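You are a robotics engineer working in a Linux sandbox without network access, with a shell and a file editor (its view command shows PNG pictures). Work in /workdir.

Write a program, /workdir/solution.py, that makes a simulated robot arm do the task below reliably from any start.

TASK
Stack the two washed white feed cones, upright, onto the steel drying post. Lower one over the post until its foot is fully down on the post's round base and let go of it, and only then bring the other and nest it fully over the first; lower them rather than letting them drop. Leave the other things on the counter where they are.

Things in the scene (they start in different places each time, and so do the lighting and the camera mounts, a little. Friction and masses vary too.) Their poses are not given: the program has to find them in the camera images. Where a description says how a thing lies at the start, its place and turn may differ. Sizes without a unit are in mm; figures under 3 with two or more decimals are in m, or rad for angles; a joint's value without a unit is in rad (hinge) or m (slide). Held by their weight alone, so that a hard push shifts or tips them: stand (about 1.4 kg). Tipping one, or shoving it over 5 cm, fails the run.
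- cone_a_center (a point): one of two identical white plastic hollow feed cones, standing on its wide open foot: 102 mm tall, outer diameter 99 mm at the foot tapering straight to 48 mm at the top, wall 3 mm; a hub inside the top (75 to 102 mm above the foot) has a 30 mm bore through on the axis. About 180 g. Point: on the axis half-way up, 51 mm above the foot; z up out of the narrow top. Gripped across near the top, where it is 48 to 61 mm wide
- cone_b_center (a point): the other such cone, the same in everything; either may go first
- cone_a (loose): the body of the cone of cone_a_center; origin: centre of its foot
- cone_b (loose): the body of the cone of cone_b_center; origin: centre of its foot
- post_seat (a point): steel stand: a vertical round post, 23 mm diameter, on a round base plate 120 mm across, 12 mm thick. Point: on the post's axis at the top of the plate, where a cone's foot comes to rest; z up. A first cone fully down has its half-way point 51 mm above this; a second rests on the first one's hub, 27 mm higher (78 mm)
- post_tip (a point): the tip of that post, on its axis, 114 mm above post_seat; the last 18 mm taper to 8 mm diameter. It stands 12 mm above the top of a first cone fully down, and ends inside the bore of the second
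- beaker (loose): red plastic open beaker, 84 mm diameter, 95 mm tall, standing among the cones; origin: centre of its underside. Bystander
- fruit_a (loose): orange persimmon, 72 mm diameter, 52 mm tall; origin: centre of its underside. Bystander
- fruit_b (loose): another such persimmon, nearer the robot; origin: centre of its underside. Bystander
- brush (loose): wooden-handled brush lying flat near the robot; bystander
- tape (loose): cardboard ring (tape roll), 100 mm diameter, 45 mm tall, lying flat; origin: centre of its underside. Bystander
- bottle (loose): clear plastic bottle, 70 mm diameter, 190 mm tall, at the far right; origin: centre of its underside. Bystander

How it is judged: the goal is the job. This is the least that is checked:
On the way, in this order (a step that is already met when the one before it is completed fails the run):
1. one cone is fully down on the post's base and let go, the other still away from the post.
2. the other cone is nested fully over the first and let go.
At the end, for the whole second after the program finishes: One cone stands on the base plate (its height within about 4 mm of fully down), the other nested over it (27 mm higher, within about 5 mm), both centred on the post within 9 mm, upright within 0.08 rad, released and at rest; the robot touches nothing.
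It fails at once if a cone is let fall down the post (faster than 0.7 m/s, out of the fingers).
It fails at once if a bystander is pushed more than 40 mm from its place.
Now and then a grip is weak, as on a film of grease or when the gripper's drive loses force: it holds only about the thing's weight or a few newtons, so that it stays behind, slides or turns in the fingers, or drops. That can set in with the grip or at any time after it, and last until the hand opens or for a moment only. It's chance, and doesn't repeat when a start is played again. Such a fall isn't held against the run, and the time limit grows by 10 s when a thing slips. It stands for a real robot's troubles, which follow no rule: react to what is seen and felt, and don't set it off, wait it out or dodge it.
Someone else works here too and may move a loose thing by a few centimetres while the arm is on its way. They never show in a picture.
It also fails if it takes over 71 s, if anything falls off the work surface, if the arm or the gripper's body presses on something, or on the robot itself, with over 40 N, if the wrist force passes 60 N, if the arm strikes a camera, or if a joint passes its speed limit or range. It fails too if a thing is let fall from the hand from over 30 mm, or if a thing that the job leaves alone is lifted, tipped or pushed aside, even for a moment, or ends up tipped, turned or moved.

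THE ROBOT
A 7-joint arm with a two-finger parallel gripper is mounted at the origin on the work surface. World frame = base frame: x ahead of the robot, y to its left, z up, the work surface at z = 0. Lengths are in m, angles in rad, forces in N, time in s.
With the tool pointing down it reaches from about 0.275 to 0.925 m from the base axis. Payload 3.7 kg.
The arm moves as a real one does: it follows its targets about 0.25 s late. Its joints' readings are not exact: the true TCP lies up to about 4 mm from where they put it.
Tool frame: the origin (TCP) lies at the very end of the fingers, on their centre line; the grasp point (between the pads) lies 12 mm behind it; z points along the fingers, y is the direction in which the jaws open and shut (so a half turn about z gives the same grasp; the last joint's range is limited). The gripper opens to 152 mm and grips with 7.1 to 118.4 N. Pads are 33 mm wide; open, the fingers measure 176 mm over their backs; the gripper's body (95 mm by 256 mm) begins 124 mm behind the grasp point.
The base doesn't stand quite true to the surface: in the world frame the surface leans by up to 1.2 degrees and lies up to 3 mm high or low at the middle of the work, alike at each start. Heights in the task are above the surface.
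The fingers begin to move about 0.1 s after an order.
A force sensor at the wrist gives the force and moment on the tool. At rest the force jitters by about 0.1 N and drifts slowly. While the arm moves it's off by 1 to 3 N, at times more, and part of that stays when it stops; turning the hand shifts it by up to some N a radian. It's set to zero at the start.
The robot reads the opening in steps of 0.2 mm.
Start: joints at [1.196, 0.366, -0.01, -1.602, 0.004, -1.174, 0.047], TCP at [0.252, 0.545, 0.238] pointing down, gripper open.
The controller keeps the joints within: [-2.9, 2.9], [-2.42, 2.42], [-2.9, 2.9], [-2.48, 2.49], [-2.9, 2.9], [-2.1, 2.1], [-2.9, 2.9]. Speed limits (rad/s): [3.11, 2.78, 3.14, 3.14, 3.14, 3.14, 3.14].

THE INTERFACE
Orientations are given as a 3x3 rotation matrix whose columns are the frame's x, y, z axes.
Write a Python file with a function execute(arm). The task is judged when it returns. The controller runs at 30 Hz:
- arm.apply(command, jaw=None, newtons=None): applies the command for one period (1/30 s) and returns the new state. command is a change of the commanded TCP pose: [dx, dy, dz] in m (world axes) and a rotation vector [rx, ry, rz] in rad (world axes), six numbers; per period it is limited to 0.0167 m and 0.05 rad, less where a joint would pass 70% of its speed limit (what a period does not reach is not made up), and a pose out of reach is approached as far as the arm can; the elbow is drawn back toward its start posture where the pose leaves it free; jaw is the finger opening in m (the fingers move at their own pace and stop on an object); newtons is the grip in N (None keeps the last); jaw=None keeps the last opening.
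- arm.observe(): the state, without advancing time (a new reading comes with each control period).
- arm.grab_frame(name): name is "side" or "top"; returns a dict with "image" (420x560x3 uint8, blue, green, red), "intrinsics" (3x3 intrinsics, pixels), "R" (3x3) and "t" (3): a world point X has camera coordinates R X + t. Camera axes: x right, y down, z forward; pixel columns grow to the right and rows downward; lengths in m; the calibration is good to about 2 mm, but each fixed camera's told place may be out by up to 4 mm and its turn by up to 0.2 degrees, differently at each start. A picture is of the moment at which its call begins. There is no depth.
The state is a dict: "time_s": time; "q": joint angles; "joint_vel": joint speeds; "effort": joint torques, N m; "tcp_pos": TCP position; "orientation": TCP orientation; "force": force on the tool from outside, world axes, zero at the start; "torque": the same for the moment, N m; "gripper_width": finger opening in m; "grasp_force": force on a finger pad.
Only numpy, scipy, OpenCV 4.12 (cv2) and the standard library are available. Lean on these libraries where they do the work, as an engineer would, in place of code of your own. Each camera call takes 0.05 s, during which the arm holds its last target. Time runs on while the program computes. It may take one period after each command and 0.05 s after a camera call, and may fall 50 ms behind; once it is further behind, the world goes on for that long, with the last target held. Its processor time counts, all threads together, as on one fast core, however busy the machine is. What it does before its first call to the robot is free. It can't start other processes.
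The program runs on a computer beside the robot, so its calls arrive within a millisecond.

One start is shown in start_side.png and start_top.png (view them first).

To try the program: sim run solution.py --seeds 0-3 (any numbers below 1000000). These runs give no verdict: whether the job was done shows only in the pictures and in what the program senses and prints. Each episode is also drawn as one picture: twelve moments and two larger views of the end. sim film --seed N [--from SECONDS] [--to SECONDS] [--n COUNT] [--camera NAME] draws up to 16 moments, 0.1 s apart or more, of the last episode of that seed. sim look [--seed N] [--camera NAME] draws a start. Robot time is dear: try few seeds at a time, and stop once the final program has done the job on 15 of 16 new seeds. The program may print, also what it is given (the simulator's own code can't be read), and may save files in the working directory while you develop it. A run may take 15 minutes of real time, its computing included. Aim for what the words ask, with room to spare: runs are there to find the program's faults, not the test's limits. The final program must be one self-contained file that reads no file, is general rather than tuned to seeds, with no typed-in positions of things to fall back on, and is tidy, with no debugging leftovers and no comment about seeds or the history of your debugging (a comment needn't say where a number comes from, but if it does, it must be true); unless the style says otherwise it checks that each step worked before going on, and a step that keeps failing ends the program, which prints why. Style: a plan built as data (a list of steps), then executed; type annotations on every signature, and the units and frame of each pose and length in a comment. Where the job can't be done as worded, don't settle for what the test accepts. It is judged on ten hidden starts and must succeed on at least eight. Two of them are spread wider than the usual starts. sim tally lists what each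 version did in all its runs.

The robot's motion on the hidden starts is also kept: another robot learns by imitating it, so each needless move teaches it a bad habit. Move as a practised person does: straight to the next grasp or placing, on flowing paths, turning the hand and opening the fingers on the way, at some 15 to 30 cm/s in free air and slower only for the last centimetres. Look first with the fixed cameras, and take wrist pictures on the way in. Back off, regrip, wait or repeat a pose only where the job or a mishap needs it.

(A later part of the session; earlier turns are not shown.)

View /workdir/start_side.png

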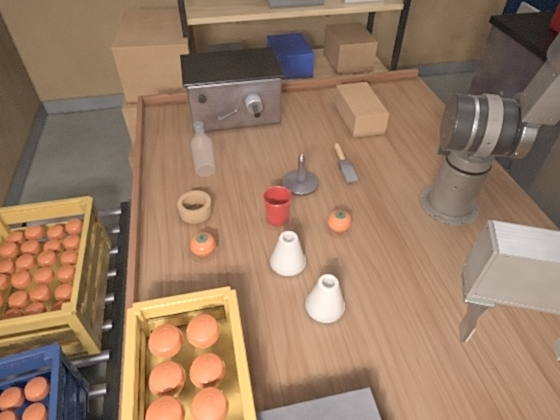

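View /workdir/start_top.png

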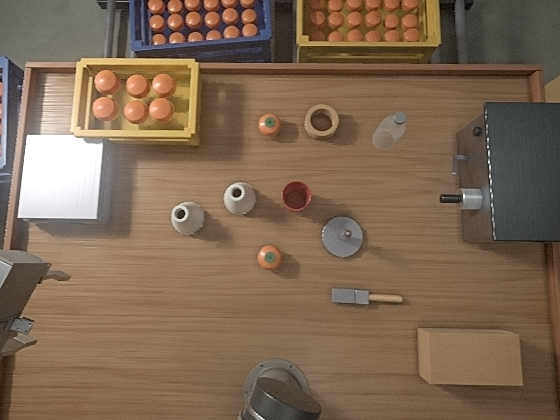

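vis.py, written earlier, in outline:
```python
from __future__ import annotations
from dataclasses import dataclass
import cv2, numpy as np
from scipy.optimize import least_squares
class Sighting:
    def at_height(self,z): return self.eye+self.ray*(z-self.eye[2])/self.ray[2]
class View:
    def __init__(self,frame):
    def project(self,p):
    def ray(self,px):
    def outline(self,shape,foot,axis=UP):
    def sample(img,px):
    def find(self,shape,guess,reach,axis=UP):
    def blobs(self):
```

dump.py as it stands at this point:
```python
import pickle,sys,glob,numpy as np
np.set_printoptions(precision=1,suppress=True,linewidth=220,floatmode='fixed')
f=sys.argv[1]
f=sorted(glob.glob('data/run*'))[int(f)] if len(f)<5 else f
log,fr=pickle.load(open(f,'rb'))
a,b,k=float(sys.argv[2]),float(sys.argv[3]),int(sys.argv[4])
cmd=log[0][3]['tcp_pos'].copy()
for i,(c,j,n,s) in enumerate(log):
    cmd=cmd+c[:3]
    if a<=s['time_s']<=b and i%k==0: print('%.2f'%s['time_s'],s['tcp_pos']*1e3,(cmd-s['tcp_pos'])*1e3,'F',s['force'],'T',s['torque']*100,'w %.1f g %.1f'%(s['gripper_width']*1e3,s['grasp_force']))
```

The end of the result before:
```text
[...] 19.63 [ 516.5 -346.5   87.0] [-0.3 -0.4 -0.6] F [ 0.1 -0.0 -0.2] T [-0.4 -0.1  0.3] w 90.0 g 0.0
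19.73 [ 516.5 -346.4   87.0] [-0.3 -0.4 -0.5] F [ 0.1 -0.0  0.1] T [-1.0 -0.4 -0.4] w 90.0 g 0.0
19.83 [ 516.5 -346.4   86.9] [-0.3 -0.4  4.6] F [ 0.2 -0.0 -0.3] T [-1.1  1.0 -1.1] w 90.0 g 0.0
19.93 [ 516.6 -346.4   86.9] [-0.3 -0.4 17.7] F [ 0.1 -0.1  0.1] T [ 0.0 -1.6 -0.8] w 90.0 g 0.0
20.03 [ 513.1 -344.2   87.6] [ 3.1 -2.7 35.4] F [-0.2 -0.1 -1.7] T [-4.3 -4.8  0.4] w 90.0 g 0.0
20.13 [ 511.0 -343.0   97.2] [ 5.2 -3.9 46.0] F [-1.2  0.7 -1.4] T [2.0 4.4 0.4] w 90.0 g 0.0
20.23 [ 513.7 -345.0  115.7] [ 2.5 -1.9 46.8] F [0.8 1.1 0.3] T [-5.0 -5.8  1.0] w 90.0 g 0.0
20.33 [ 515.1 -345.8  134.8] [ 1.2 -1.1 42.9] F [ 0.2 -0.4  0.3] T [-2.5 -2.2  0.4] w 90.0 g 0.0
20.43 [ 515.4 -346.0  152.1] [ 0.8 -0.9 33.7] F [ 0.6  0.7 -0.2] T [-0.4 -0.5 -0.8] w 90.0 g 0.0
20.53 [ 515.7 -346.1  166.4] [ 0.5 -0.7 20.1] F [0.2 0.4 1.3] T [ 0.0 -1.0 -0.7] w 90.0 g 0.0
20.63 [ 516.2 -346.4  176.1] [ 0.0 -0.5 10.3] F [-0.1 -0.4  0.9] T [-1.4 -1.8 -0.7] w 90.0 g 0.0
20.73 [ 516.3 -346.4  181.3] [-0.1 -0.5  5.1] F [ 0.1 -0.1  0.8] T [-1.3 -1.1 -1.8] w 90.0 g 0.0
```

```bash
cd /workdir; cat > t3.py <<'E'
from vis import *
import pickle,glob
np.set_printoptions(precision=1,suppress=True,linewidth=200)
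log,fr=pickle.load(open(sorted(glob.glob('data/run*'))[-1],'rb'))
ims=[]
for t,n,f,k in fr:
    v=View(f); s=log[max(k-1,0)][3]; tcp=s['tcp_pos']
    P=np.array([0.5162,-0.3468,-0.0045])
    pl=v.find(PLATE,P,0.02)
    if t<5: g=np.array([0.5431,0.3444,0.0047])
    elif t<20: g=tcp-[0,0,0.0785]
    else: g=P+[0,0,0.012]
    c=v.find(CONE,g,0.02)
    print('%.2f'%t,n,'tcp',tcp*1e3,'plate',pl.at_height(P[2])*1e3,'%.2f'%pl.quality,'cone',c.at_height(g[2])*1e3,'%.2f'%c.quality,(c.at_height(g[2])-tcp)*1e3)
    if n=='side':
        u=v.project(g+[0,0,0.05]).astype(int); im=cv2.getRectSubPix(f['image'],(110,110),(float(u[0]),float(u[1])))
        im=cv2.resize(im,None,fx=4,fy=4,interpolation=cv2.INTER_CUBIC)
        for p in v.outline(CONE,c.at_height(g[2]))[0]: cv2.circle(im,tuple(((p-u+54.5)*4+1.5).astype(int).tolist()),1,(0,255,0),-1)
        ims.append(im)
cv2.imwrite('pics/m.png',np.vstack([np.hstack(ims[:4]),np.hstack(ims[4:8])]))
E
python3 t3.py; python3 dump.py -1 18.3 18.8 1; python3 dump.py -1 3.8 4.1 1;python3 dump.py -1 4.85 5.4 1
```

View /workdir/pics/m.png

```text
0.00 top tcp [251.4 544.3 237.8] plate [ 516.2 -346.8   -4.5] 0.98 cone [543.1 344.4   4.7] 0.86 [ 291.7 -199.8 -233.1]
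0.00 side tcp [251.4 544.3 237.8] plate [ 517.4 -357.7   -4.5] 0.50 cone [546.7 338.4   4.7] 0.78 [ 295.3 -205.9 -233.1]
2.23 side tcp [530.7 350.  169.2] plate [ 517.4 -357.9   -4.5] 0.50 cone [547.  338.5   4.7] 0.72 [  16.3  -11.6 -164.5]
2.23 top tcp [530.7 350.  169.2] plate [ 516.2 -346.8   -4.5] 0.98 cone [543.3 344.5   4.7] 0.61 [  12.6   -5.5 -164.5]
3.63 side tcp [543.6 345.   84.6] plate [ 517.5 -357.9   -4.5] 0.47 cone [546.7 338.7   4.7] 0.61 [  3.1  -6.3 -79.9]
3.63 top tcp [543.6 345.   84.6] plate [ 516.2 -346.8   -4.5] 0.97 cone [543.1 345.3   4.7] 0.59 [ -0.5   0.3 -79.9]
4.73 side tcp [543.8 345.1  83.1] plate [ 517.4 -358.    -4.5] 0.47 cone [540.3 342.3   4.7] 0.62 [ -3.5  -2.8 -78.4]
4.73 top tcp [543.8 345.1  83.1] plate [ 516.2 -346.9   -4.5] 0.98 cone [536.6 349.2   4.7] 0.58 [ -7.2   4.1 -78.4]
9.97 side tcp [ 517.1 -345.2  237.8] plate [ 517.6 -357.8   -4.5] 0.47 cone [ 515.8 -345.9  159.3] 0.53 [ -1.3  -0.7 -78.5]
9.97 top tcp [ 517.1 -345.2  237.8] plate [ 518.2 -349.3   -4.5] 0.42 cone [ 512.4 -341.1  159.3] 0.20 [ -4.7   4.1 -78.5]
11.37 side tcp [ 516.6 -346.5  157.2] plate [ 516.7 -360.1   -4.5] 0.47 cone [ 515.6 -345.5   78.7] 0.55 [ -1.    1.  -78.5]
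11.37 top tcp [ 516.6 -346.5  157.2] plate [ 518.  -348.9   -4.5] 0.41 cone [ 507.8 -320.2   78.7] 0.38 [ -8.9  26.3 -78.5]
18.97 side tcp [ 516.7 -346.8   88.5] plate [ 509.3 -366.4   -4.5] 0.31 cone [ 516.4 -340.5   10. ] 0.67 [ -0.4   6.3 -78.5]
18.97 top tcp [ 516.7 -346.8   88.5] plate [ 511.7 -348.    -4.5] 0.45 cone [ 513.2 -335.2   10. ] 0.36 [ -3.5  11.6 -78.5]
20.80 side tcp [ 516.3 -346.3  183.2] plate [ 508.7 -366.9   -4.5] 0.31 cone [ 515.4 -345.2    7.5] 0.75 [  -0.9    1.1 -175.7]
20.80 top tcp [ 516.3 -346.3  183.2] plate [ 511.5 -346.7   -4.5] 0.42 cone [ 513.6 -337.     7.5] 0.41 [  -2.6    9.3 -175.7]
18.30 [ 516.5 -346.4   89.8] [-0.3 -0.4 -2.3] F [ 0.2  0.1 -2.0] T [ 2.2  0.7 -0.7] w 55.7 g 24.0
18.33 [ 516.5 -346.4   89.6] [-0.3 -0.4 -2.3] F [ 0.3 -0.1 -2.1] T [ 1.7 -0.4  0.1] w 55.7 g 24.0
18.37 [ 516.5 -346.4   89.4] [-0.3 -0.4 -2.3] F [ 0.3 -0.1 -1.7] T [ 1.9 -1.2 -0.3] w 55.7 g 24.0
18.40 [ 516.5 -346.4   89.2] [-0.3 -0.4 -2.3] F [ 0.4 -0.1 -2.1] T [ 2.4 -0.9 -0.4] w 55.7 g 24.0
18.43 [ 516.5 -346.4   89.0] [-0.3 -0.4 -2.3] F [-0.1  0.0 -1.5] T [ 2.5 -1.2  0.5] w 55.7 g 24.1
18.47 [ 516.5 -346.5   88.8] [-0.3 -0.4 -2.4] F [-0.2  0.3  2.3] T [10.7  8.1  1.4] w 55.7 g 24.5
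18.50 [ 516.5 -346.5   88.7] [-0.3 -0.4 -2.3] F [-0.6  0.8  4.7] T [23.0 20.0 -0.4] w 55.7 g 24.8
18.53 [ 516.5 -346.5   88.6] [-0.3 -0.3 -2.2] F [-0.7  1.2  6.6] T [32.0 27.8 -1.0] w 55.7 g 25.0
18.57 [ 516.6 -346.6   88.6] [-0.3 -0.3 -2.2] F [-1.2  1.5  8.1] T [41.9 37.4 -1.1] w 55.7 g 25.2
18.60 [ 516.6 -346.6   88.6] [-0.3 -0.3 -2.1] F [-1.4  1.8  8.9] T [46.3 45.6 -2.4] w 55.7 g 25.3
18.63 [ 516.6 -346.6   88.6] [-0.4 -0.3 -2.1] F [-1.2  2.0  9.7] T [50.7 50.7 -2.7] w 55.7 g 25.4
18.67 [ 516.6 -346.6   88.5] [-0.4 -0.2 -2.1] F [-1.5  1.8 10.1] T [53.1 55.3 -3.6] w 55.7 g 25.5
18.70 [ 516.6 -346.6   88.5] [-0.4 -0.2 -2.1] F [-1.4  2.1 10.8] T [54.5 57.6 -2.3] w 55.7 g 25.6
18.73 [ 516.6 -346.7   88.5] [-0.4 -0.2 -2.1] F [-1.4  1.7 11.2] T [55.9 59.5 -5.6] w 55.7 g 25.6
18.77 [ 516.6 -346.7   88.5] [-0.4 -0.1 -2.1] F [-1.4  2.3 11.6] T [57.5 59.6 -3.4] w 55.7 g 25.6
18.80 [ 516.7 -346.7   88.5] [-0.4 -0.1 -2.1] F [-1.7  1.9 11.5] T [57.2 60.2 -2.6] w 55.7 g 25.7
3.80 [543.5 344.9  83.9] [-0.4 -0.5 -1.2] F [ 0.3  0.2 -0.1] T [-0.5 -0.1  0.3] w 90.0 g 0.0
3.83 [543.5 344.9  83.8] [-0.4 -0.5 -1.1] F [ 0.1  0.2 -0.2] T [ 0.8 -0.7  0.4] w 90.0 g 0.0
3.87 [543.5 344.9  83.8] [-0.4 -0.5 -1.1] F [ 0.1  0.2 -0.3] T [-0.5 -1.0 -1.6] w 87.4 g 0.0
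3.90 [543.5 344.9  83.7] [-0.4 -0.5 -1.0] F [-0.1  0.2 -0.2] T [-1.4 -0.6 -1.0] w 82.3 g 0.0
3.93 [543.5 344.9  83.7] [-0.4 -0.5 -0.9] F [-0.1  0.2 -0.1] T [-0.7 -1.2 -0.6] w 76.1 g 0.0
3.97 [543.6 344.8  83.7] [-0.5 -0.4 -0.9] F [ 1.6 -0.6  0.5] T [-19.9 -28.5  -2.0] w 69.2 g 0.5
4.00 [543.8 344.7  83.7] [-0.7 -0.3 -0.9] F [ 1.4 -0.4  0.4] T [-18.6 -34.2   0.0] w 61.9 g 0.6
4.03 [543.8 344.7  83.6] [-0.7 -0.3 -0.9] F [-1.9  0.5  0.2] T [10.1 34.7 -3.3] w 55.9 g 24.6
4.07 [543.8 344.8  83.6] [-0.7 -0.4 -0.9] F [ 0.7  0.2 -0.1] T [-4.9 -0.7 -0.9] w 55.7 g 24.2
4.10 [543.8 345.0  83.6] [-0.6 -0.5 -0.9] F [-0.0 -0.2 -0.1] T [-13.7  -4.8   0.6] w 55.7 g 24.3
4.87 [543.9 345.1  83.1] [-0.7 -0.7  0.0] F [-1.9  0.0 18.4] T [-4.8 76.8 -4.0] w 55.7 g 26.5
4.90 [543.9 345.1  83.1] [-0.7 -0.7  1.1] F [-2.4 -0.0 19.1] T [-8.3 80.6 -4.0] w 55.7 g 26.6
4.93 [543.9 345.1  83.1] [-0.7 -0.7  2.9] F [-2.5  0.0 19.3] T [-9.4 86.4 -5.0] w 55.7 g 26.6
4.97 [543.9 345.1  83.0] [-0.8 -0.7  5.3] F [-2.8 -0.1 19.4] T [-11.0  92.1  -3.0] w 55.7 g 26.7
5.00 [543.9 345.1  83.0] [-0.8 -0.7  8.3] F [-3.0 -0.3 20.1] T [-11.9  99.5  -3.5] w 55.7 g 26.7
5.03 [543.9 345.2  83.0] [-0.8 -0.7 11.8] F [-3.1 -0.2 20.3] T [-15.1 106.9  -3.2] w 55.7 g 26.7
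5.07 [543.9 345.2  83.0] [-0.8 -0.7 15.9] F [-3.3 -0.6 20.9] T [-16.7 114.9  -3.0] w 55.7 g 26.8
5.10 [543.8 345.1  83.0] [-0.7 -0.6 20.4] F [-0.3  1.9 18.5] T [32.5 20.4 -2.6] w 55.7 g 26.5
5.13 [543.6 344.9  83.2] [-0.5 -0.5 25.2] F [ 3.5  3.1 10.3] T [ 62.9 -78.3  -0.6] w 55.7 g 25.6
5.17 [542.8 344.3  83.5] [ 0.3  0.1 30.1] F [ 2.3  1.1 -2.0] T [ 18.9 -50.1   5.0] w 55.7 g 24.1
5.20 [541.0 343.2  84.4] [ 2.1  1.2 34.9] F [ 0.4  0.7 -3.1] T [  8.7 -10.5  -0.9] w 55.7 g 24.0
5.23 [538.9 341.9  86.0] [ 4.2  2.5 39.3] F [-1.0  0.0 -5.0] T [-9.2 13.7 -1.3] w 55.7 g 24.0
5.27 [537.4 341.1  88.7] [ 5.7  3.4 42.7] F [-1.4 -0.8 -5.2] T [-11.2  18.8   0.6] w 55.7 g 24.0
5.30 [537.0 340.9  92.8] [ 6.1  3.5 45.0] F [-1.4 -1.3 -4.2] T [-8.3 12.9 -1.9] w 55.7 g 24.0
5.33 [537.6 341.2  98.0] [ 5.5  3.2 46.4] F [-1.4 -0.4 -3.9] T [ 1.2  6.0 -0.8] w 55.7 g 24.0
5.37 [538.7 341.8 104.1] [ 4.4  2.7 47.0] F [-0.1 -0.5 -3.2] T [-0.5 -3.1 -0.9] w 55.7 g 24.0
5.40 [539.9 342.4 110.6] [ 3.2  2.0 47.3] F [-0.1 -0.4 -3.3] T [ 4.5 -5.4 -1.6] w 55.7 g 24.0
```

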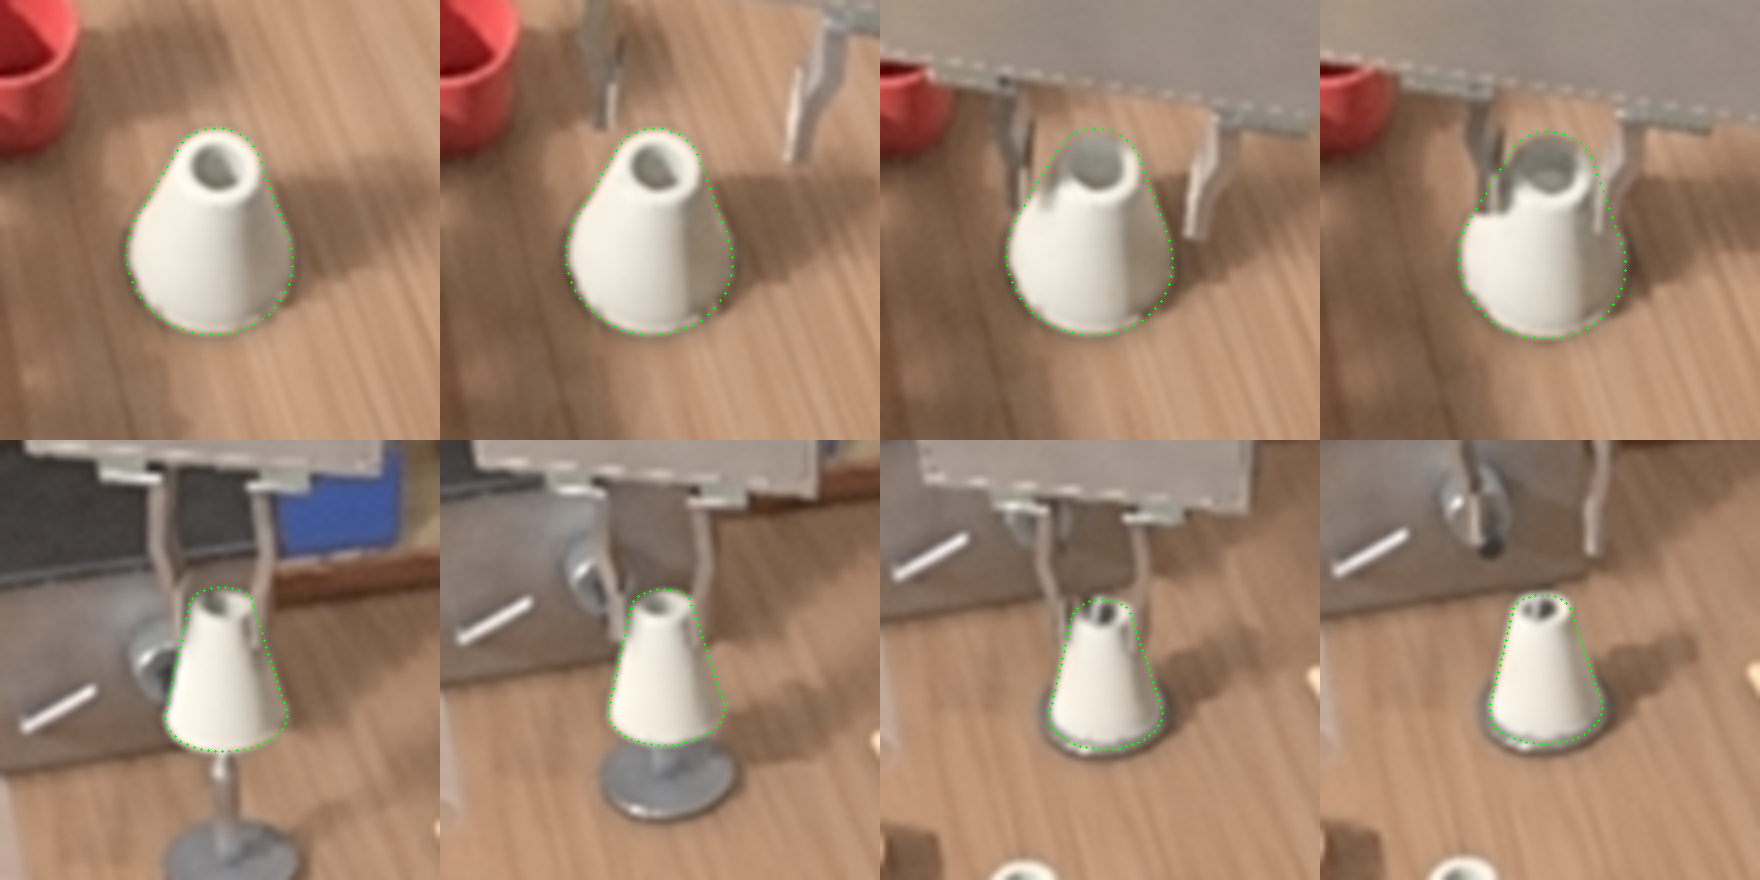

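```bash
cd /workdir; for P in "((0.060,0.006),(0.060,0.012))" "((0.059,0.0119),(0.059,0.012))" "((0.059,0.008),(0.059,0.012))"; do echo $P; sed "s/^from vis import \*/from vis import *\nPLATE=$P/" t2.py > t2b.py; python3 t2b.py | grep -E "plate|^\[.* .* .*\] [0-9]" | awk '{print}' | cut -c1-75 | tail -9; done
```

```text
((0.060,0.006),(0.060,0.012))
   plate [435.6 334.2   2.4] q 1.00 0.97 fat -0.35 -0.58 [ 1.3 -0.7] [ 0. -
   plate [513.9 227.   -0.4] q 1.00 0.95 fat -0.23 -0.63 [-3.7  1.7] [-0. -
   plate [531.9 249.2   9.6] q 1.00 0.95 fat -0.16 -0.37 [-1.3  0.6] [-0. -
   plate [578.9 309.    2.9] q 1.00 0.97 fat -0.33 -0.68 [-4.8  2.3] [ 0.  
   plate [ 483.4 -318.1   -3.8] q 1.00 0.98 fat -0.39 -0.64 [ 6.3 -3.5] [0.
   plate [584.6 304.9   5.4] q 1.00 0.95 fat -0.27 -0.36 [-0.7  0.3] [-0. -
   plate [681.4 149.9   7.8] q 1.00 0.84 fat -0.25 -0.53 [-4.1  1.7] [ 0. -
   plate [525.6 218.4   6.3] q 1.00 0.95 fat -0.28 -0.55 [ 4.9 -2.1] [-0.  
[-2.  13.5  0.5 -0.4] 3.8560185888727774 45
((0.059,0.0119),(0.059,0.012))
   plate [514.  227.1  -3.2] q 1.00 0.95 fat 0.14 -0.00 [-3.8  1.8] [-0.  0
   plate [532.  249.4   7. ] q 1.00 0.94 fat 0.23 0.23 [-1.3  0.6] [-0.  0.
   plate [578.8 309.    0.4] q 1.00 0.97 fat 0.10 -0.07 [-4.8  2.3] [ 0.  0
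   plate [ 483.4 -318.3   -6.9] q 1.00 0.97 fat 0.02 -0.05 [ 6.2 -3.5] [0. 
   plate [584.5 305.    2.8] q 1.00 0.97 fat 0.17 0.25 [-0.8  0.3] [-0. -0.
   plate [681.3 150.    5.3] q 1.00 0.84 fat 0.15 0.08 [-4.3  1.7] [-0. -0.
   plate [525.7 218.5   3.6] q 1.00 0.94 fat 0.11 0.08 [ 4.8 -2.1] [-0.  0.
   plate [ 418.1 -333.4   -7.3] q 0.34 0.36 fat -0.29 -0.25 [19.9 -9.4] [-5
[-1.8 13.7  0.5 -3.1] 3.8358916424262977 45
((0.059,0.008),(0.059,0.012))
   plate [435.6 334.2   1.5] q 1.00 0.97 fat 0.00 -0.13 [ 1.3 -0.6] [-0.  -
   plate [514.  227.   -1.4] q 1.00 0.95 fat 0.08 -0.21 [-3.8  1.7] [-0. -0
   plate [531.9 249.3   8.7] q 1.00 0.95 fat 0.16 0.05 [-1.3  0.6] [-0. -0.
   plate [578.8 309.    2. ] q 1.00 0.95 fat 0.02 -0.24 [-4.8  2.3] [ 0.   
   plate [ 483.4 -318.2   -4.9] q 1.00 0.98 fat -0.05 -0.31 [ 6.2 -3.5] [0.
   plate [584.6 304.9   4.4] q 1.00 0.95 fat 0.08 0.08 [-0.7  0.3] [-0. -0.
   plate [681.3 150.    7. ] q 1.00 0.84 fat 0.08 -0.12 [-4.2  1.7] [-0. -0
   plate [525.6 218.4   5.3] q 1.00 0.95 fat 0.05 -0.12 [ 4.9 -2.1] [-0.   
[-1.9 13.6  0.5 -1.3] 3.8442665269631306 45
```

```bash
cd /workdir; cat > solution.py <<'E'
"""Stack the two feed cones on the drying post.

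Units are m, rad, N and s, and pixels (px) in pictures. Points and directions are in the
world frame (the robot's base frame, z up) unless a comment says otherwise. A thing's
position is the centre of its underside, its "foot".
"""
from __future__ import annotations

from collections import Counter
from dataclasses import dataclass, field
from typing import Any, Callable

import cv2
import numpy as np

cv2.setNumThreads(1)

Array = np.ndarray
Shape = tuple[tuple[float, float], ...]  # rings (radius, height above the foot), m

UP = np.array([0.0, 0.0, 1.0])

# The things: lengths in m, along or across their own axes.
CONE_HEIGHT = 0.102
CONE_TOP_WIDTH = 0.048
CONE_TAPER = 0.5  # m of width gained per m below the top
HUB_HEIGHT = 0.075  # the hub's underside above the cone's foot
NEST_RISE = 0.027  # the second cone's foot above the first one's
PLATE_HEIGHT = 0.012
TIP_HEIGHT = 0.126  # the post's tip above the surface
CONE: Shape = ((0.0495, 0.0), (0.024, CONE_HEIGHT))
PLATE: Shape = ((0.060, 0.006), (0.060, PLATE_HEIGHT))  # the rim's lower half mirrors the wood

# The hand.
OPENING = 0.090  # m between the pads when going over a cone
GRIP_FORCE = 25.0  # N
GRIP_WIDTH = 0.057  # m, the cone's width where the pads should take it
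PAD_SETBACK = 0.004  # m from the TCP up to where the pads bear on the taper
EMPTY_WIDTH = 0.046  # m; fingers closer than this hold no cone
SLIP_WIDTH = 0.0015  # m of opening lost that count as a slip

# Motion.
PERIOD = 1 / 30  # s
PICTURE_TIME = 0.05  # s
MAX_STEP = 0.016  # m per period
CRUISE = 0.28  # m/s
CLIMB = 0.22  # m/s
TOUCH_SPEED = 0.012  # m/s when a cone meets its seat
BRAKING = 0.7  # m/s^2
ACCELERATION = 1.2  # m/s^2
HAND_CLEARANCE = 0.170  # m, the empty TCP above the surface when travelling
FOOT_CLEARANCE = 0.152  # m, a carried cone's foot above the surface
TOUCH_FORCE = 4.0  # N
MOVE_TIMEOUT = 10.0  # s

GOOD_FIT = 0.45  # share of an outline that has to be seen
MAX_TRIES = 4


class Mishap(Exception):
    """A step did not work; it may be tried again."""


class ConeLost(Mishap):
    """The cone is not in the hand, and has to be looked for."""


def limited(vector: Array, length: float) -> Array:
    """The vector, shortened to at most the given length (same units and frame)."""
    return vector * min(1.0, length / max(float(np.linalg.norm(vector)), 1e-9))


def flat(vector: Array) -> Array:
    """The horizontal part of a world vector."""
    return vector * (1.0, 1.0, 0.0)


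def apart(a: Array, b: Array) -> float:
    """Horizontal distance (m) between two world points (m)."""
    return float(np.linalg.norm(flat(a - b)))


# ---------------------------------------------------------------- seeing

@dataclass
class Sighting:
    """The line of sight on which a thing's foot lies."""

    eye: Array  # m, world
    ray: Array  # unit vector, world
    quality: float = 0.0  # share of the outline that was seen where it should be

    def at_height(self, z: float) -> Array:
        """The point (m, world) of the line at world height z (m)."""
        return self.eye + self.ray * (z - self.eye[2]) / self.ray[2]


def triangulate(*sightings: Sighting) -> Array:
    """The point (m, world) nearest to the lines of sight."""
    across = [np.eye(3) - np.outer(s.ray, s.ray) for s in sightings]
    return np.linalg.solve(sum(across), sum(a @ s.eye for a, s in zip(across, sightings)))


def sample(image: Array, pixels: Array) -> Array:
    """The image's values at a 2-d array of (column, row) px."""
    return cv2.remap(image, pixels.astype(np.float32), None, cv2.INTER_LINEAR,
                     borderMode=cv2.BORDER_REPLICATE)


class View:
    """One picture, in which white and steel things stand out from the orange wood."""

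    def __init__(self, frame: dict[str, Any]) -> None:
        # K in px; R and t (m) take world points to the camera frame.
        self.K, self.R, self.t = (np.asarray(frame[k], float) for k in ("intrinsics", "R", "t"))
        self.eye = -self.R.T @ self.t  # m, world
        blue, _, red = cv2.split(cv2.GaussianBlur(frame["image"].astype(np.float32), (0, 0), 0.7) + 5)
        rows, columns = red.shape
        wood = float(np.median((blue / red)[rows // 4:-rows // 4:3, columns // 4:-columns // 4:3]))
        self.excess = blue - wood * red  # 0 on wood, whether lit or shaded
        self.grey = self.excess / ((1 - wood) * red)  # 0 on wood, 1 on anything colourless

    def project(self, points: Array) -> Array:
        """World points (m) as (column, row) px."""
        scaled = (points @ self.R.T + self.t) @ self.K.T
        return scaled[..., :2] / scaled[..., 2:]

    def sight(self, pixel: Array, quality: float = 0.0) -> Sighting:
        """The line of sight through (column, row) px."""
        ray = self.R.T @ np.linalg.solve(self.K, np.append(pixel, 1.0))
        return Sighting(self.eye, ray / np.linalg.norm(ray), quality)

    def outline(self, shape: Shape, foot: Array) -> tuple[Array, Array]:
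        """Points (px) and outward normals of the outline of a shape at foot (m, world)."""
        turn = np.linspace(0, 2 * np.pi, 48, endpoint=False)
        circle = np.column_stack([np.cos(turn), np.sin(turn), np.zeros_like(turn)])
        rings = self.project(np.vstack([foot + height * UP + radius * circle for radius, height in shape]))
        hull = cv2.convexHull(rings.astype(np.float32))[:, 0].astype(float)
        hull = np.vstack([hull, hull[:1]])
        run = np.append(0, np.cumsum(np.linalg.norm(np.diff(hull, axis=0), axis=1)))
        even = np.linspace(0, run[-1], 64, endpoint=False)
        points = np.column_stack([np.interp(even, run, hull[:, i]) for i in (0, 1)])
        normals = (np.roll(points, -1, 0) - np.roll(points, 1, 0))[:, ::-1] * (1, -1)
        return points, normals / np.linalg.norm(normals, axis=1, keepdims=True)

    def find(self, shape: Shape, guess: Array, reach: float) -> Sighting:
        """Sight a shape whose foot lies within reach (m) of guess (m, world)."""
        points, normals = (a[::2] for a in self.outline(shape, guess))
        count = np.ceil(reach * self.K[0, 0] / np.linalg.norm(guess - self.eye) / 1.5)
        grid = 1.5 * np.arange(-count, count + 1)  # px
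        shifts = np.stack(np.meshgrid(grid, grid), -1).reshape(-1, 1, 2)
        inside, outside = (np.clip(sample(self.grey, points + side * normals + shifts), 0, 0.7)
                           for side in (-2, 2))
        pixel = self.project(guess) + shifts[np.argmax((inside - 0.7 * outside).sum(1)), 0]
        quality = 0.0
        for _ in range(2):
            shift, quality = self.fit_edges(*self.outline(shape, self.sight(pixel).at_height(guess[2])))
            pixel = pixel + shift
        return self.sight(pixel, quality)

    def fit_edges(self, points: Array, normals: Array) -> tuple[Array, float]:
        """The shift (px) that lays an outline (px) on the edges near it, and the share that fits."""
        steps = np.arange(-4, 4.1, 0.5)  # px along each normal
        lines = points[:, None] + steps[:, None] * normals[:, None]
        grey = sample(self.grey, lines)
        inner, outer = grey[:, :3].mean(1), grey[:, -3:].mean(1)
        clear = (inner > 0.45) & (inner - outer > 0.3) & (np.abs(outer) < 0.4)
        if clear.sum() < 12:
            return np.zeros(2), 0.0
        fall = -np.diff(sample(self.excess, lines[clear]), axis=1)
        fall = np.clip(fall - 0.4 * fall.max(1, keepdims=True), 0, None) + 1e-9
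        edges = fall @ (steps[1:] - 0.25) / fall.sum(1)  # px outward of the outline
        # Unknowns: the shift, and a swelling of the whole outline by blur, which is held small.
        model = np.vstack([np.column_stack([normals[clear], np.ones_like(edges)]), (0, 0, 2)])
        wanted = np.append(edges, 0)
        weights = np.ones_like(wanted)
        for _ in range(5):
            fit = np.linalg.lstsq(model * weights[:, None], wanted * weights, rcond=None)[0]
            weights[:-1] = 1 / np.hypot(1, (model @ fit - wanted)[:-1] / 0.4)
        misfit = edges - normals[clear] @ fit[:2] - np.clip(fit[2], -0.5, 0.5)
        return fit[:2], float(np.sum(np.abs(misfit) < 0.8) / len(points))

    def spots(self) -> list[Array]:
        """Points (m, world, z = 0) in reach under colourless patches of about a cone's size."""
        mask = (self.grey > 0.5).astype(np.uint8)
        contours, _ = cv2.findContours(mask, cv2.RETR_LIST, cv2.CHAIN_APPROX_SIMPLE)
        cv2.drawContours(mask, [c for c in contours if cv2.contourArea(c) < 250], -1, 1, cv2.FILLED)
        depth = cv2.distanceTransform(mask, cv2.DIST_L2, 5)  # px
        peaks = (depth >= cv2.dilate(depth, np.ones((15, 15), np.uint8))) & (depth > 8) & (depth < 28)
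        centres = cv2.connectedComponentsWithStats(peaks.astype(np.uint8))[3][1:]
        points = [flat(self.sight(centre).at_height(0.02)) for centre in centres]
        return [p for p in points if p[0] > 0.1 and 0.25 < np.linalg.norm(p) < 0.95]


@dataclass
class Thing:
    """A cone or the stand."""

    shape: Shape
    foot: Array  # m, world, as the top camera has it
    side_bias: Array  # m, world: where the side camera has it, less foot

    def seen_in(self, side: View, reach: float) -> Array | None:
        """Its foot (m, world) as a side picture shows it within reach (m), or None."""
        sighting = side.find(self.shape, self.foot + self.side_bias, reach)
        if sighting.quality < GOOD_FIT:
            return None
        return sighting.at_height(self.foot[2]) - self.side_bias


@dataclass
class Surface:
    """The counter: a plane in the world frame."""

    plane: Array  # dz/dx, dz/dy, and z (m) over the origin

    @staticmethod
    def through(feet: Array) -> Surface:
        """Fit triangulated feet (m, world), which share the cameras' error in height."""
        middle = feet.mean(0)
        spread = feet - middle
        slope = np.linalg.solve(spread[:, :2].T @ spread[:, :2] + 0.1 ** 2 * np.eye(2),
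                                spread[:, :2].T @ spread[:, 2])
        level = 0.25 * middle[2]  # the cameras are less sure of it than the counter is near z = 0
        return Surface(np.append(slope, level - slope @ middle[:2]))

    def height(self, point: Array) -> float:
        """World z (m) of the counter under a world point (m)."""
        return float(self.plane @ (point[0], point[1], 1.0))

    def meet(self, sighting: Sighting) -> Array:
        """Where a line of sight meets the counter (m, world)."""
        point = sighting.at_height(0.0)
        for _ in range(2):
            point = sighting.at_height(self.height(point))
        return point


def detect(top: View, side: View, shape: Shape) -> list[tuple[Sighting, Sighting]]:
    """Top and side sightings of each standing thing of that shape, the clearest first."""
    pairs = []
    for spot in top.spots():
        above = top.find(shape, spot, 0.025)
        if above.quality >= GOOD_FIT:
            pairs.append((above, side.find(shape, above.at_height(0.0), 0.025)))
    found: list[tuple[Sighting, Sighting]] = []
    for above, beside in sorted(pairs, key=lambda pair: -pair[0].quality - pair[1].quality):
        if above.quality + beside.quality > 0.95 and all(
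                apart(above.at_height(0.0), other.at_height(0.0)) > 0.07 for other, _ in found):
            found.append((above, beside))
    return found


# ---------------------------------------------------------------- moving

def braking_speed(distance: float, top_speed: float) -> float:
    """The speed (m/s) from which the hand stops gently within distance (m)."""
    return min(top_speed, float(np.sqrt(2 * BRAKING * abs(distance) + 0.06 ** 2)) - 0.06)


def hang(width: float) -> float:
    """How far (m) a cone's foot is below the TCP when it is held at that width (m)."""
    return CONE_HEIGHT - (width - CONE_TOP_WIDTH) / CONE_TAPER - PAD_SETBACK


class Hand:
    """The arm, driven by velocity, so that each move flows into the next."""

    def __init__(self, arm: Any) -> None:
        self.arm = arm
        self.state = arm.observe()
        self.target = self.tcp.copy()  # m, world: the commanded TCP, which the arm follows late
        self.velocity = np.zeros(3)  # m/s, world, of the target
        self.jaw = OPENING  # m
        self.span = PERIOD  # s that the next command has to cover
        self.looked = -np.inf  # s, time of the last picture

    @property
    def tcp(self) -> Array:
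        """m, world."""
        return np.asarray(self.state["tcp_pos"])

    @property
    def force(self) -> Array:
        """N, world."""
        return np.asarray(self.state["force"])

    @property
    def width(self) -> float:
        """m between the pads."""
        return float(self.state["gripper_width"])

    @property
    def time(self) -> float:
        """s."""
        return float(self.state["time_s"])

    def look(self, camera: str) -> View:
        """Take a picture; the next command makes up for the time it takes."""
        self.span, self.looked = PERIOD + PICTURE_TIME, self.time
        return View(self.arm.grab_frame(camera))

    def shift(self, step: Array) -> None:
        """Move the target by step (m, world) for one period."""
        step = limited(step, MAX_STEP)
        self.state = self.arm.apply([*step, 0.0, 0.0, 0.0], self.jaw, GRIP_FORCE)
        self.target = self.target + step
        self.span = PERIOD

    def drive(self, velocity: Array) -> None:
        """Go for one period at a velocity (m/s, world), as far as acceleration allows."""
        self.velocity = self.velocity + limited(velocity - self.velocity, ACCELERATION * self.span)
        self.shift(self.velocity * self.span)

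    def steer(self, goal: Array, across: float = CRUISE, vertical: float = CLIMB) -> None:
        """Go for one period toward goal (m, world), within those two speeds (m/s)."""
        gap = goal - self.target
        distance = apart(goal, self.target)
        velocity = flat(gap) / max(distance, 1e-9) * braking_speed(distance, across)
        velocity[2] = np.sign(gap[2]) * braking_speed(gap[2], vertical)
        self.drive(limited(velocity, CRUISE))

    def halt(self, rise: float = 0.0) -> None:
        """Stop at once, by drawing the target back to rise (m) above where the arm is."""
        self.velocity = np.zeros(3)
        self.shift((self.tcp[2] + rise - self.target[2]) * UP)

    def wait(self, seconds: float, until: Callable[[], bool] = lambda: False) -> bool:
        """Come to rest and stay, for that long or until the condition holds; did it?"""
        end = self.time + seconds
        while not until() and self.time < end:
            self.drive(np.zeros(3))
        return until()

    def periods(self, what: str) -> Any:
        """Count off the periods of a move, which fails if it takes too long."""
        end = self.time + MOVE_TIMEOUT
        while self.time < end:
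            yield
        raise Mishap(f"{what} took too long")

    def go(self, goal: Array, within: float = 0.01) -> None:
        """Move until the TCP is within that distance (m) of goal (m, world)."""
        for _ in self.periods("a move"):
            self.steer(goal)
            if np.linalg.norm(self.tcp - goal) < within:
                return


# ---------------------------------------------------------------- the job

@dataclass
class Job:
    """What is known of the scene, and the actions that the plan is made of."""

    hand: Hand
    surface: Surface
    stand: Thing
    cones: list[Thing]  # in the order of stacking; the index is the cone's level
    # From a foot as the cameras have it to the same foot as the arm has it (m, world):
    felt: Array = field(default_factory=lambda: np.zeros(3))  # at the last grip
    seat_felt: float | None = None  # its z at the stand, once a cone has touched down there

    @staticmethod
    def survey(hand: Hand) -> Job:
        """Find the stand and the cones with both cameras."""
        for _ in range(MAX_TRIES):
            top, side = hand.look("top"), hand.look("side")
            pairs = detect(top, side, PLATE)[:1]
            pairs += [pair for pair in detect(top, side, CONE) if pairs
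                      and apart(pair[0].at_height(0.0), pairs[0][0].at_height(0.0)) > 0.07][:2]
            if len(pairs) == 3:
                break
        else:
            raise Mishap("the stand and two standing cones are not all to be seen")
        clear = [pair for pair in pairs if pair[1].quality >= GOOD_FIT] or pairs
        surface = Surface.through(np.array([triangulate(*pair) for pair in clear]))
        usual = np.mean([surface.meet(beside) - surface.meet(above) for above, beside in clear], 0)
        things = []
        for shape, (above, beside) in zip((PLATE, CONE, CONE), pairs):
            foot = surface.meet(above)
            bias = beside.at_height(foot[2]) - foot if beside.quality >= GOOD_FIT else flat(usual)
            things.append(Thing(shape, foot, bias))
        stand, *cones = things
        # The first cone's way to the stand is gone once, the second one's there and back.
        cones.sort(key=lambda cone: apart(hand.tcp, cone.foot) - apart(cone.foot, stand.foot))
        hand.span = PERIOD
        return Job(hand, surface, stand, cones)

    def seat(self, level: int) -> Array:
        """Where the foot of that level's cone belongs (m, world), as the cameras have it."""
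        return self.stand.foot + (PLATE_HEIGHT + level * NEST_RISE) * UP

    def follow(self, cone: Thing) -> float:
        """Look again at a standing cone; how far (m) has it moved?"""
        foot = cone.seen_in(self.hand.look("side"), 0.06)
        print("follow %.2f" % self.hand.time, None if foot is None else np.round((foot - cone.foot) * 1e3, 1), np.round((self.hand.tcp - cone.foot) * 1e3))  #DBG
        if foot is None:
            return 0.0
        moved = apart(foot, cone.foot)
        cone.foot = flat(foot) + self.surface.height(foot) * UP
        return moved

    def reach(self, level: int) -> None:
        """Bring the open fingers down around a cone, watching in case it is moved."""
        hand, cone = self.hand, self.cones[level]
        hand.jaw = OPENING
        free_force = hand.force
        for _ in hand.periods("reaching the cone"):
            goal = cone.foot + self.felt + hang(GRIP_WIDTH) * UP
            ground = self.surface.height(hand.target)
            distance = apart(goal, hand.target)
            aim = goal.copy()
            aim[2] = np.interp(distance, (0.004, 0.012, 0.06, 0.5),
                               (goal[2], ground + 0.125, ground + HAND_CLEARANCE, ground + HAND_CLEARANCE))
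            high = np.interp(hand.target[2] - ground, (0.115, 0.16), (0.0, 1.0))
            ready = hand.width > OPENING - 0.01
            if not ready:
                aim[2] = max(aim[2], min(hand.target[2], ground + 0.14))
            hand.steer(aim, max(CRUISE * high, 0.04 * (distance < 0.012)), 0.15 if aim[2] < hand.target[2] else CLIMB)
            if np.linalg.norm(hand.force - free_force) > 12.0:
                hand.halt(0.01)
                hand.go(flat(hand.target) + (ground + HAND_CLEARANCE) * UP, 0.03)
                raise ConeLost("the fingers met something on the way to the cone")
            arrived = np.linalg.norm(hand.tcp - goal) < 0.005
            due = hand.time - hand.looked > 0.3 and np.linalg.norm(hand.tcp - goal) < 0.25
            if (arrived or due) and self.follow(cone) < 0.005 and arrived:
                return

    def grip(self, level: int) -> None:
        """Close on the cone, and learn from it how the arm and the cameras differ."""
        hand, cone = self.hand, self.cones[level]
        hand.jaw = 0.0
        hand.halt()
        hand.wait(0.8, lambda: hand.state["grasp_force"] > 0.5 * GRIP_FORCE)
        hand.drive(np.zeros(3))
        print("grip %.2f" % hand.time, hand.width, hand.state["grasp_force"], np.round(hand.force, 1), np.round((hand.tcp - cone.foot) * 1e3, 1))  #DBG
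        if not CONE_TOP_WIDTH + 0.002 < hand.width < 0.068:
            raise ConeLost(f"the fingers closed to {hand.width * 1000:.0f} mm, not on the cone's top")
        self.follow(cone)
        self.felt = hand.tcp - hang(hand.width) * UP - cone.foot
        print("felt", np.round(self.felt * 1e3, 1))  #DBG

    def check_hold(self) -> None:
        """Fail if the cone has left the fingers."""
        if self.hand.width < EMPTY_WIDTH:
            raise ConeLost("the cone slipped out of the fingers")

    def seat_for_arm(self, level: int) -> Array:
        """Where the arm has to bring the held cone's foot (m, world)."""
        seat = self.seat(level) + self.felt
        if self.seat_felt is not None:
            seat[2] += self.seat_felt - self.felt[2]
        return seat

    def line_up(self, level: int) -> None:
        """Correct the aim across the side camera's view, from the held cone as it sees it."""
        hand = self.hand
        foot = hand.tcp - hang(hand.width) * UP - self.seat_for_arm(level) + self.seat(level)
        held = Thing(CONE, foot, self.stand.side_bias)
        side = hand.look("side")
        seen = held.seen_in(side, 0.02)
        if seen is not None:
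            across = np.cross(UP, foot - side.eye)
            across /= np.linalg.norm(across)
            self.felt = self.felt + across * (across @ (foot - seen))
            print("line_up %.2f" % hand.time, np.round((foot - seen) * 1e3, 1), round(across @ (foot - seen) * 1e3, 1), np.round((foot - self.seat(level)) * 1e3))  #DBG

    def carry(self, level: int) -> None:
        """Lift the cone, swing it over the stand and start it down around the post."""
        hand = self.hand
        start = hand.target - hang(hand.width) * UP  # m, world: the foot before the lift
        for _ in hand.periods("carrying the cone"):
            self.check_hold()
            seat = self.seat_for_arm(level)
            ground = seat[2] - PLATE_HEIGHT - level * NEST_RISE
            distance = apart(seat, hand.target)
            cruise = max(ground, start[2]) + FOOT_CLEARANCE
            z = np.interp(distance, (0.004, 0.012, 0.04), (ground + 0.085, ground + 0.12, cruise))
            high = np.interp(hand.target[2] - hang(hand.width) - start[2], (0.06, 0.13), (0.0, 1.0))
            hand.steer(flat(seat) + (z + hang(hand.width)) * UP, CRUISE * max(high, distance < 0.04),
                       0.15 if distance < 0.04 else CLIMB)
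            if apart(seat, hand.tcp) < 0.012:
                return self.line_up(level)

    def lower(self, level: int) -> None:
        """Lower the cone until it is felt on its seat, giving way sideways to the post."""
        hand = self.hand
        entry = TIP_HEIGHT - HUB_HEIGHT - PLATE_HEIGHT - level * NEST_RISE  # m above the seat
        free_force = hand.force  # N, world: what is felt with the cone hanging free
        for _ in hand.periods("lowering the cone"):
            self.check_hold()
            seat = self.seat_for_arm(level)
            above = hand.tcp[2] - hang(hand.width) - seat[2]
            push = hand.force - free_force
            if push[2] > TOUCH_FORCE:
                break
            if above < -0.012:
                raise ConeLost("nothing was felt where the seat should be")
            if above > entry + 0.005:
                free_force = free_force + 0.25 * push
            else:
                give = flat(push) - limited(flat(push), 0.7)
                self.felt = self.felt + limited(0.008 * give, 0.015) * PERIOD
            ahead = hand.target[2] - hang(hand.width) - seat[2]
            speed = min(np.interp(ahead, (0.005, 0.02), (TOUCH_SPEED, 0.06)),
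                        np.interp(ahead - entry, (0.005, 0.035), (0.05, 0.15)))
            hand.steer(flat(seat) + (hand.target[2] - 0.1) * UP, 0.05, speed)
        hand.halt(0.001)
        print("touch %.2f" % hand.time, round(above * 1e3, 1), np.round(push, 1), np.round(self.felt * 1e3, 1), hand.width)  #DBG
        if above > 0.008:
            hand.go(flat(seat) + (seat[2] + entry + 0.03 + hang(hand.width)) * UP)
            self.line_up(level)
            raise Mishap(f"the cone stuck {above * 1000:.0f} mm above its seat")
        self.seat_felt = seat[2] + above - self.seat(level)[2]

    def is_seated(self, level: int) -> bool:
        """Does the side camera show a cone on the post at that level?"""
        seen = Thing(CONE, self.seat(level), self.stand.side_bias).seen_in(self.hand.look("side"), 0.02)
        print("seated", None if seen is None else np.round((seen - self.seat(level)) * 1e3, 1))  #DBG
        return seen is not None and apart(seen, self.seat(level)) < 0.012

    def release(self, level: int) -> None:
        """Let go, and check as the hand rises that the cone is on its seat."""
        hand = self.hand
        hand.jaw = OPENING
        held = hand.width
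        if not hand.wait(1.0, lambda: hand.width > held + 0.004):
            raise Mishap("the fingers did not open")
        if not self.is_seated(level):
            raise ConeLost("the cone is not seen on its seat")

    def withdraw(self, level: int) -> None:
        """Raise the hand clear of the stack."""
        self.hand.go(flat(self.hand.target) + (self.seat(level)[2] + CONE_HEIGHT + 0.05) * UP)

    def find_again(self, level: int) -> bool:
        """Find a cone that got away; True if it has come down on its seat."""
        raise Mishap("lost")


@dataclass(frozen=True)
class Step:
    """One action of the plan, done with the cone of that level."""

    action: Callable[[Job, int], None]
    level: int


def make_plan() -> list[Step]:
    """The steps of the whole job, in order."""
    actions = (Job.reach, Job.grip, Job.carry, Job.lower, Job.release)
    return [Step(action, level) for level in (0, 1) for action in actions] + [Step(Job.withdraw, 1)]


def run_plan(job: Job, plan: list[Step]) -> None:
    """Do the steps; after a mishap go on from the step that the scene then calls for."""
    failures: Counter[Step] = Counter()
    index = 0
    while index < len(plan):
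        step = plan[index]
        try:
            step.action(job, step.level)
            index += 1
        except Mishap as mishap:
            failures[step] += 1
            report = f"cone {step.level + 1}, {step.action.__name__}: {mishap}"
            if failures[step] >= MAX_TRIES:
                raise Mishap(f"{report} ({MAX_TRIES} times)") from mishap
            print(f"{job.hand.time:.1f} s, {report}")
            if isinstance(mishap, ConeLost):
                if job.find_again(step.level):
                    index = plan.index(Step(Job.release, step.level)) + 1
                else:
                    index = plan.index(Step(Job.reach, step.level))


def execute(arm: Any) -> None:
    """Stack both cones on the post."""
    hand = Hand(arm)
    try:
        run_plan(Job.survey(hand), make_plan())
        print(f"Both cones are on the post after {hand.time:.1f} s.")
    except Mishap as mishap:
        print(f"Giving up: {mishap}.")
        hand.wait(0.3)
E
cat solution.py rec.py > dev.py; sim run dev.py --seeds 1-3
```

```text
seed 1: ran (17.62 s)
  peaks (forces smoothed over 0.04 s; joint_speed as a share of its limit): {'wrist_N': 11.33, 'joint_speed': 0.18}
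  printed:
    follow 0.97 [0.2 0.1 0. ] [-178.  127.  182.]
    follow 1.28 [ 0.   0.1 -0. ] [-115.   76.  172.]
    follow 1.60 [ 0.1 -0.  -0. ] [-49.  34. 167.]
    follow 1.92 [ 0.3  0.1 -0. ] [ -9.   5. 138.]
    follow 2.23 [-0.5  0.1  0. ] [ 0.  2. 99.]
    follow 2.52 [0. 0. 0.] [ 0.  1. 84.]
    grip 2.93 0.053756000000000005 24.37878816796001 [-0.9  0.   1.2] [-0.1  1.8 82.3]
    follow 2.93 [-7.5  4.1 -0. ] [-0.  2. 82.]
    felt [ 7.4 -2.3 -4.2]
    line_up 6.32 [-3.6 -2.6  0. ] -3.1 [  0.  10. 128.]
    touch 8.70 1.2 [0.1 0.1 4.6] [ 4.5 -1.9 -4.2] 0.053756000000000005
    seated [0.3 7.4 0. ]
    follow 9.72 [0.1 0.1 0. ] [ -78. -221.  164.]
    follow 10.03 [ 0.1 -0.  -0. ] [ -49. -145.  169.]
    follow 10.35 [-0.1 -0.2 -0. ] [-20. -71. 175.]
    follow 10.67 [0.2 0.1 0. ] [  1. -20. 150.]
    follow 10.98 [0.  0.1 0. ] [  5.  -4. 103.]
    follow 11.30 [-0.2 -0.   0. ] [ 5. -1. 81.]
    follow 11.38 [ 0.1 -0.  -0. ] [ 5. -0. 79.]
    grip 11.77 0.055568000000000006 24.025310829254067 [ 1.9 -0.3 -1.6] [ 5.1 -1.5 78.1]
    follow 11.77 [-2.5  0.1  0. ] [ 5. -1. 78.]
    felt [ 7.6 -1.6 -4.8]
    line_up 13.88 [-2.   1.6  0. ] -2.3 [ 7.  8. 85.]
    touch 15.73 -0.6 [-0.6 -0.   5.4] [ 5.3 -1.1 -4.8] 0.055568000000000006
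    seated None
    15.9 s, cone 2, release: the cone is not seen on its seat
    Giving up: lost.
    /workdir/data/run_1799217402246145362.pkl
seed 2: ran (11.77 s)
  peaks (forces smoothed over 0.04 s; joint_speed as a share of its limit): {'wrist_N': 13.37, 'joint_speed': 0.23}; upsets: ['cone_a was moved 19 mm at 3.2 s']
  printed:
    follow 2.80 [0.1 0.1 0. ] [-73. 209. 176.]
    follow 3.12 [ 0.   0.5 -0. ] [-47. 128. 176.]
    follow 3.43 [16.4 -9.4 -0. ] [-21.  54. 171.]
    follow 3.75 [-0.  -0.3  0. ] [-17.  19. 147.]
    follow 4.07 [-0.2 -0.  -0. ] [  0.   2. 108.]
    follow 4.38 [-0.2 -0.1 -0. ] [ 2.  2. 86.]
    follow 4.50 [ 0. -0.  0.] [ 2.  2. 83.]
    grip 4.88 0.056625 24.853197218180867 [0.8 0.2 5.1] [ 0.4  0.4 81. ]
    follow 4.88 [ 3.8 -1.8  0. ] [ 0.  0. 81.]
    felt [-3.4  2.3  0.2]
    touch 9.88 -2.6 [-0.5  0.3  7.6] [-3.4  2.3  0.2] 0.056625
    seated None
    10.1 s, cone 1, release: the cone is not seen on its seat
    Giving up: lost.
    /workdir/data/run_1799217387774107589.pkl
seed 3: ran (18.87 s)
  peaks (forces smoothed over 0.04 s; joint_speed as a share of its limit): {'wrist_N': 13.41, 'joint_speed': 0.24}; upsets: ['cone_a was moved 25 mm at 3.0 s']
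  printed:
    follow 3.07 [-12.9  21.4   0. ] [-66. 219. 174.]
    follow 3.38 [-0.1  0.3  0. ] [-31. 118. 174.]
    follow 3.70 [ 0.  -0.1 -0. ] [-13.  44. 168.]
    follow 4.02 [-0.1  0.1  0. ] [ -3.   9. 131.]
    follow 4.33 [-0.1 -0.  -0. ] [ 2.  1. 95.]
    follow 4.58 [-0. -0. -0.] [ 2.  2. 84.]
    grip 4.97 0.05420900000000001 24.6760344847101 [0.2 0.4 3.2] [ 0.3  0.6 80.8]
    follow 4.97 [ 0.5 -0.  -0. ] [ 0.  1. 81.]
    felt [-0.1  0.7 -4.7]
    line_up 7.95 [ 0.7 -4.  -0. ] 1.2 [  1. -10. 113.]
    touch 10.10 2.7 [-0.7  0.  10.6] [ 1.4  0.2 -4.7] 0.05420900000000001
    seated [ 2.5 11.7  0. ]
    follow 11.12 [-0.1  0.6  0. ] [ 13. 225. 172.]
    follow 11.43 [ 0.4 -0.7 -0. ] [ 11. 143. 176.]
    follow 11.75 [-0.3  0.1  0. ] [  7.  65. 175.]
    follow 12.07 [-0. -0. -0.] [  5.  16. 145.]
    follow 12.38 [-0.1 -0.1 -0. ] [ 2.  2. 98.]
    follow 12.70 [-0.1 -0.1  0. ] [ 1. -1. 80.]
    grip 13.08 0.05617200000000001 24.236868466944088 [-1.1  0.1 -1. ] [ 1.8  0.6 77.9]
    follow 13.08 [ 1.5 -0.2 -0. ] [ 2.  1. 78.]
    felt [ 0.3  0.9 -3.8]
    line_up 15.13 [ 0.1 -2.1 -0. ] 0.4 [  4. -11.  89.]
    touch 16.98 -0.1 [-0.6  0.6  6.5] [ 0.7  0.8 -3.8] 0.05617200000000001
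    seated None
    17.1 s, cone 2, release: the cone is not seen on its seat
    Giving up: lost.
    /workdir/data/run_1799217406048901035.pkl
seed 1 drawn, picture: /workdir/pics/film_19_1.png
seed 2 drawn, picture: /workdir/pics/film_19_2.png
seed 3 drawn, picture: /workdir/pics/film_19_3.png
3 run
```

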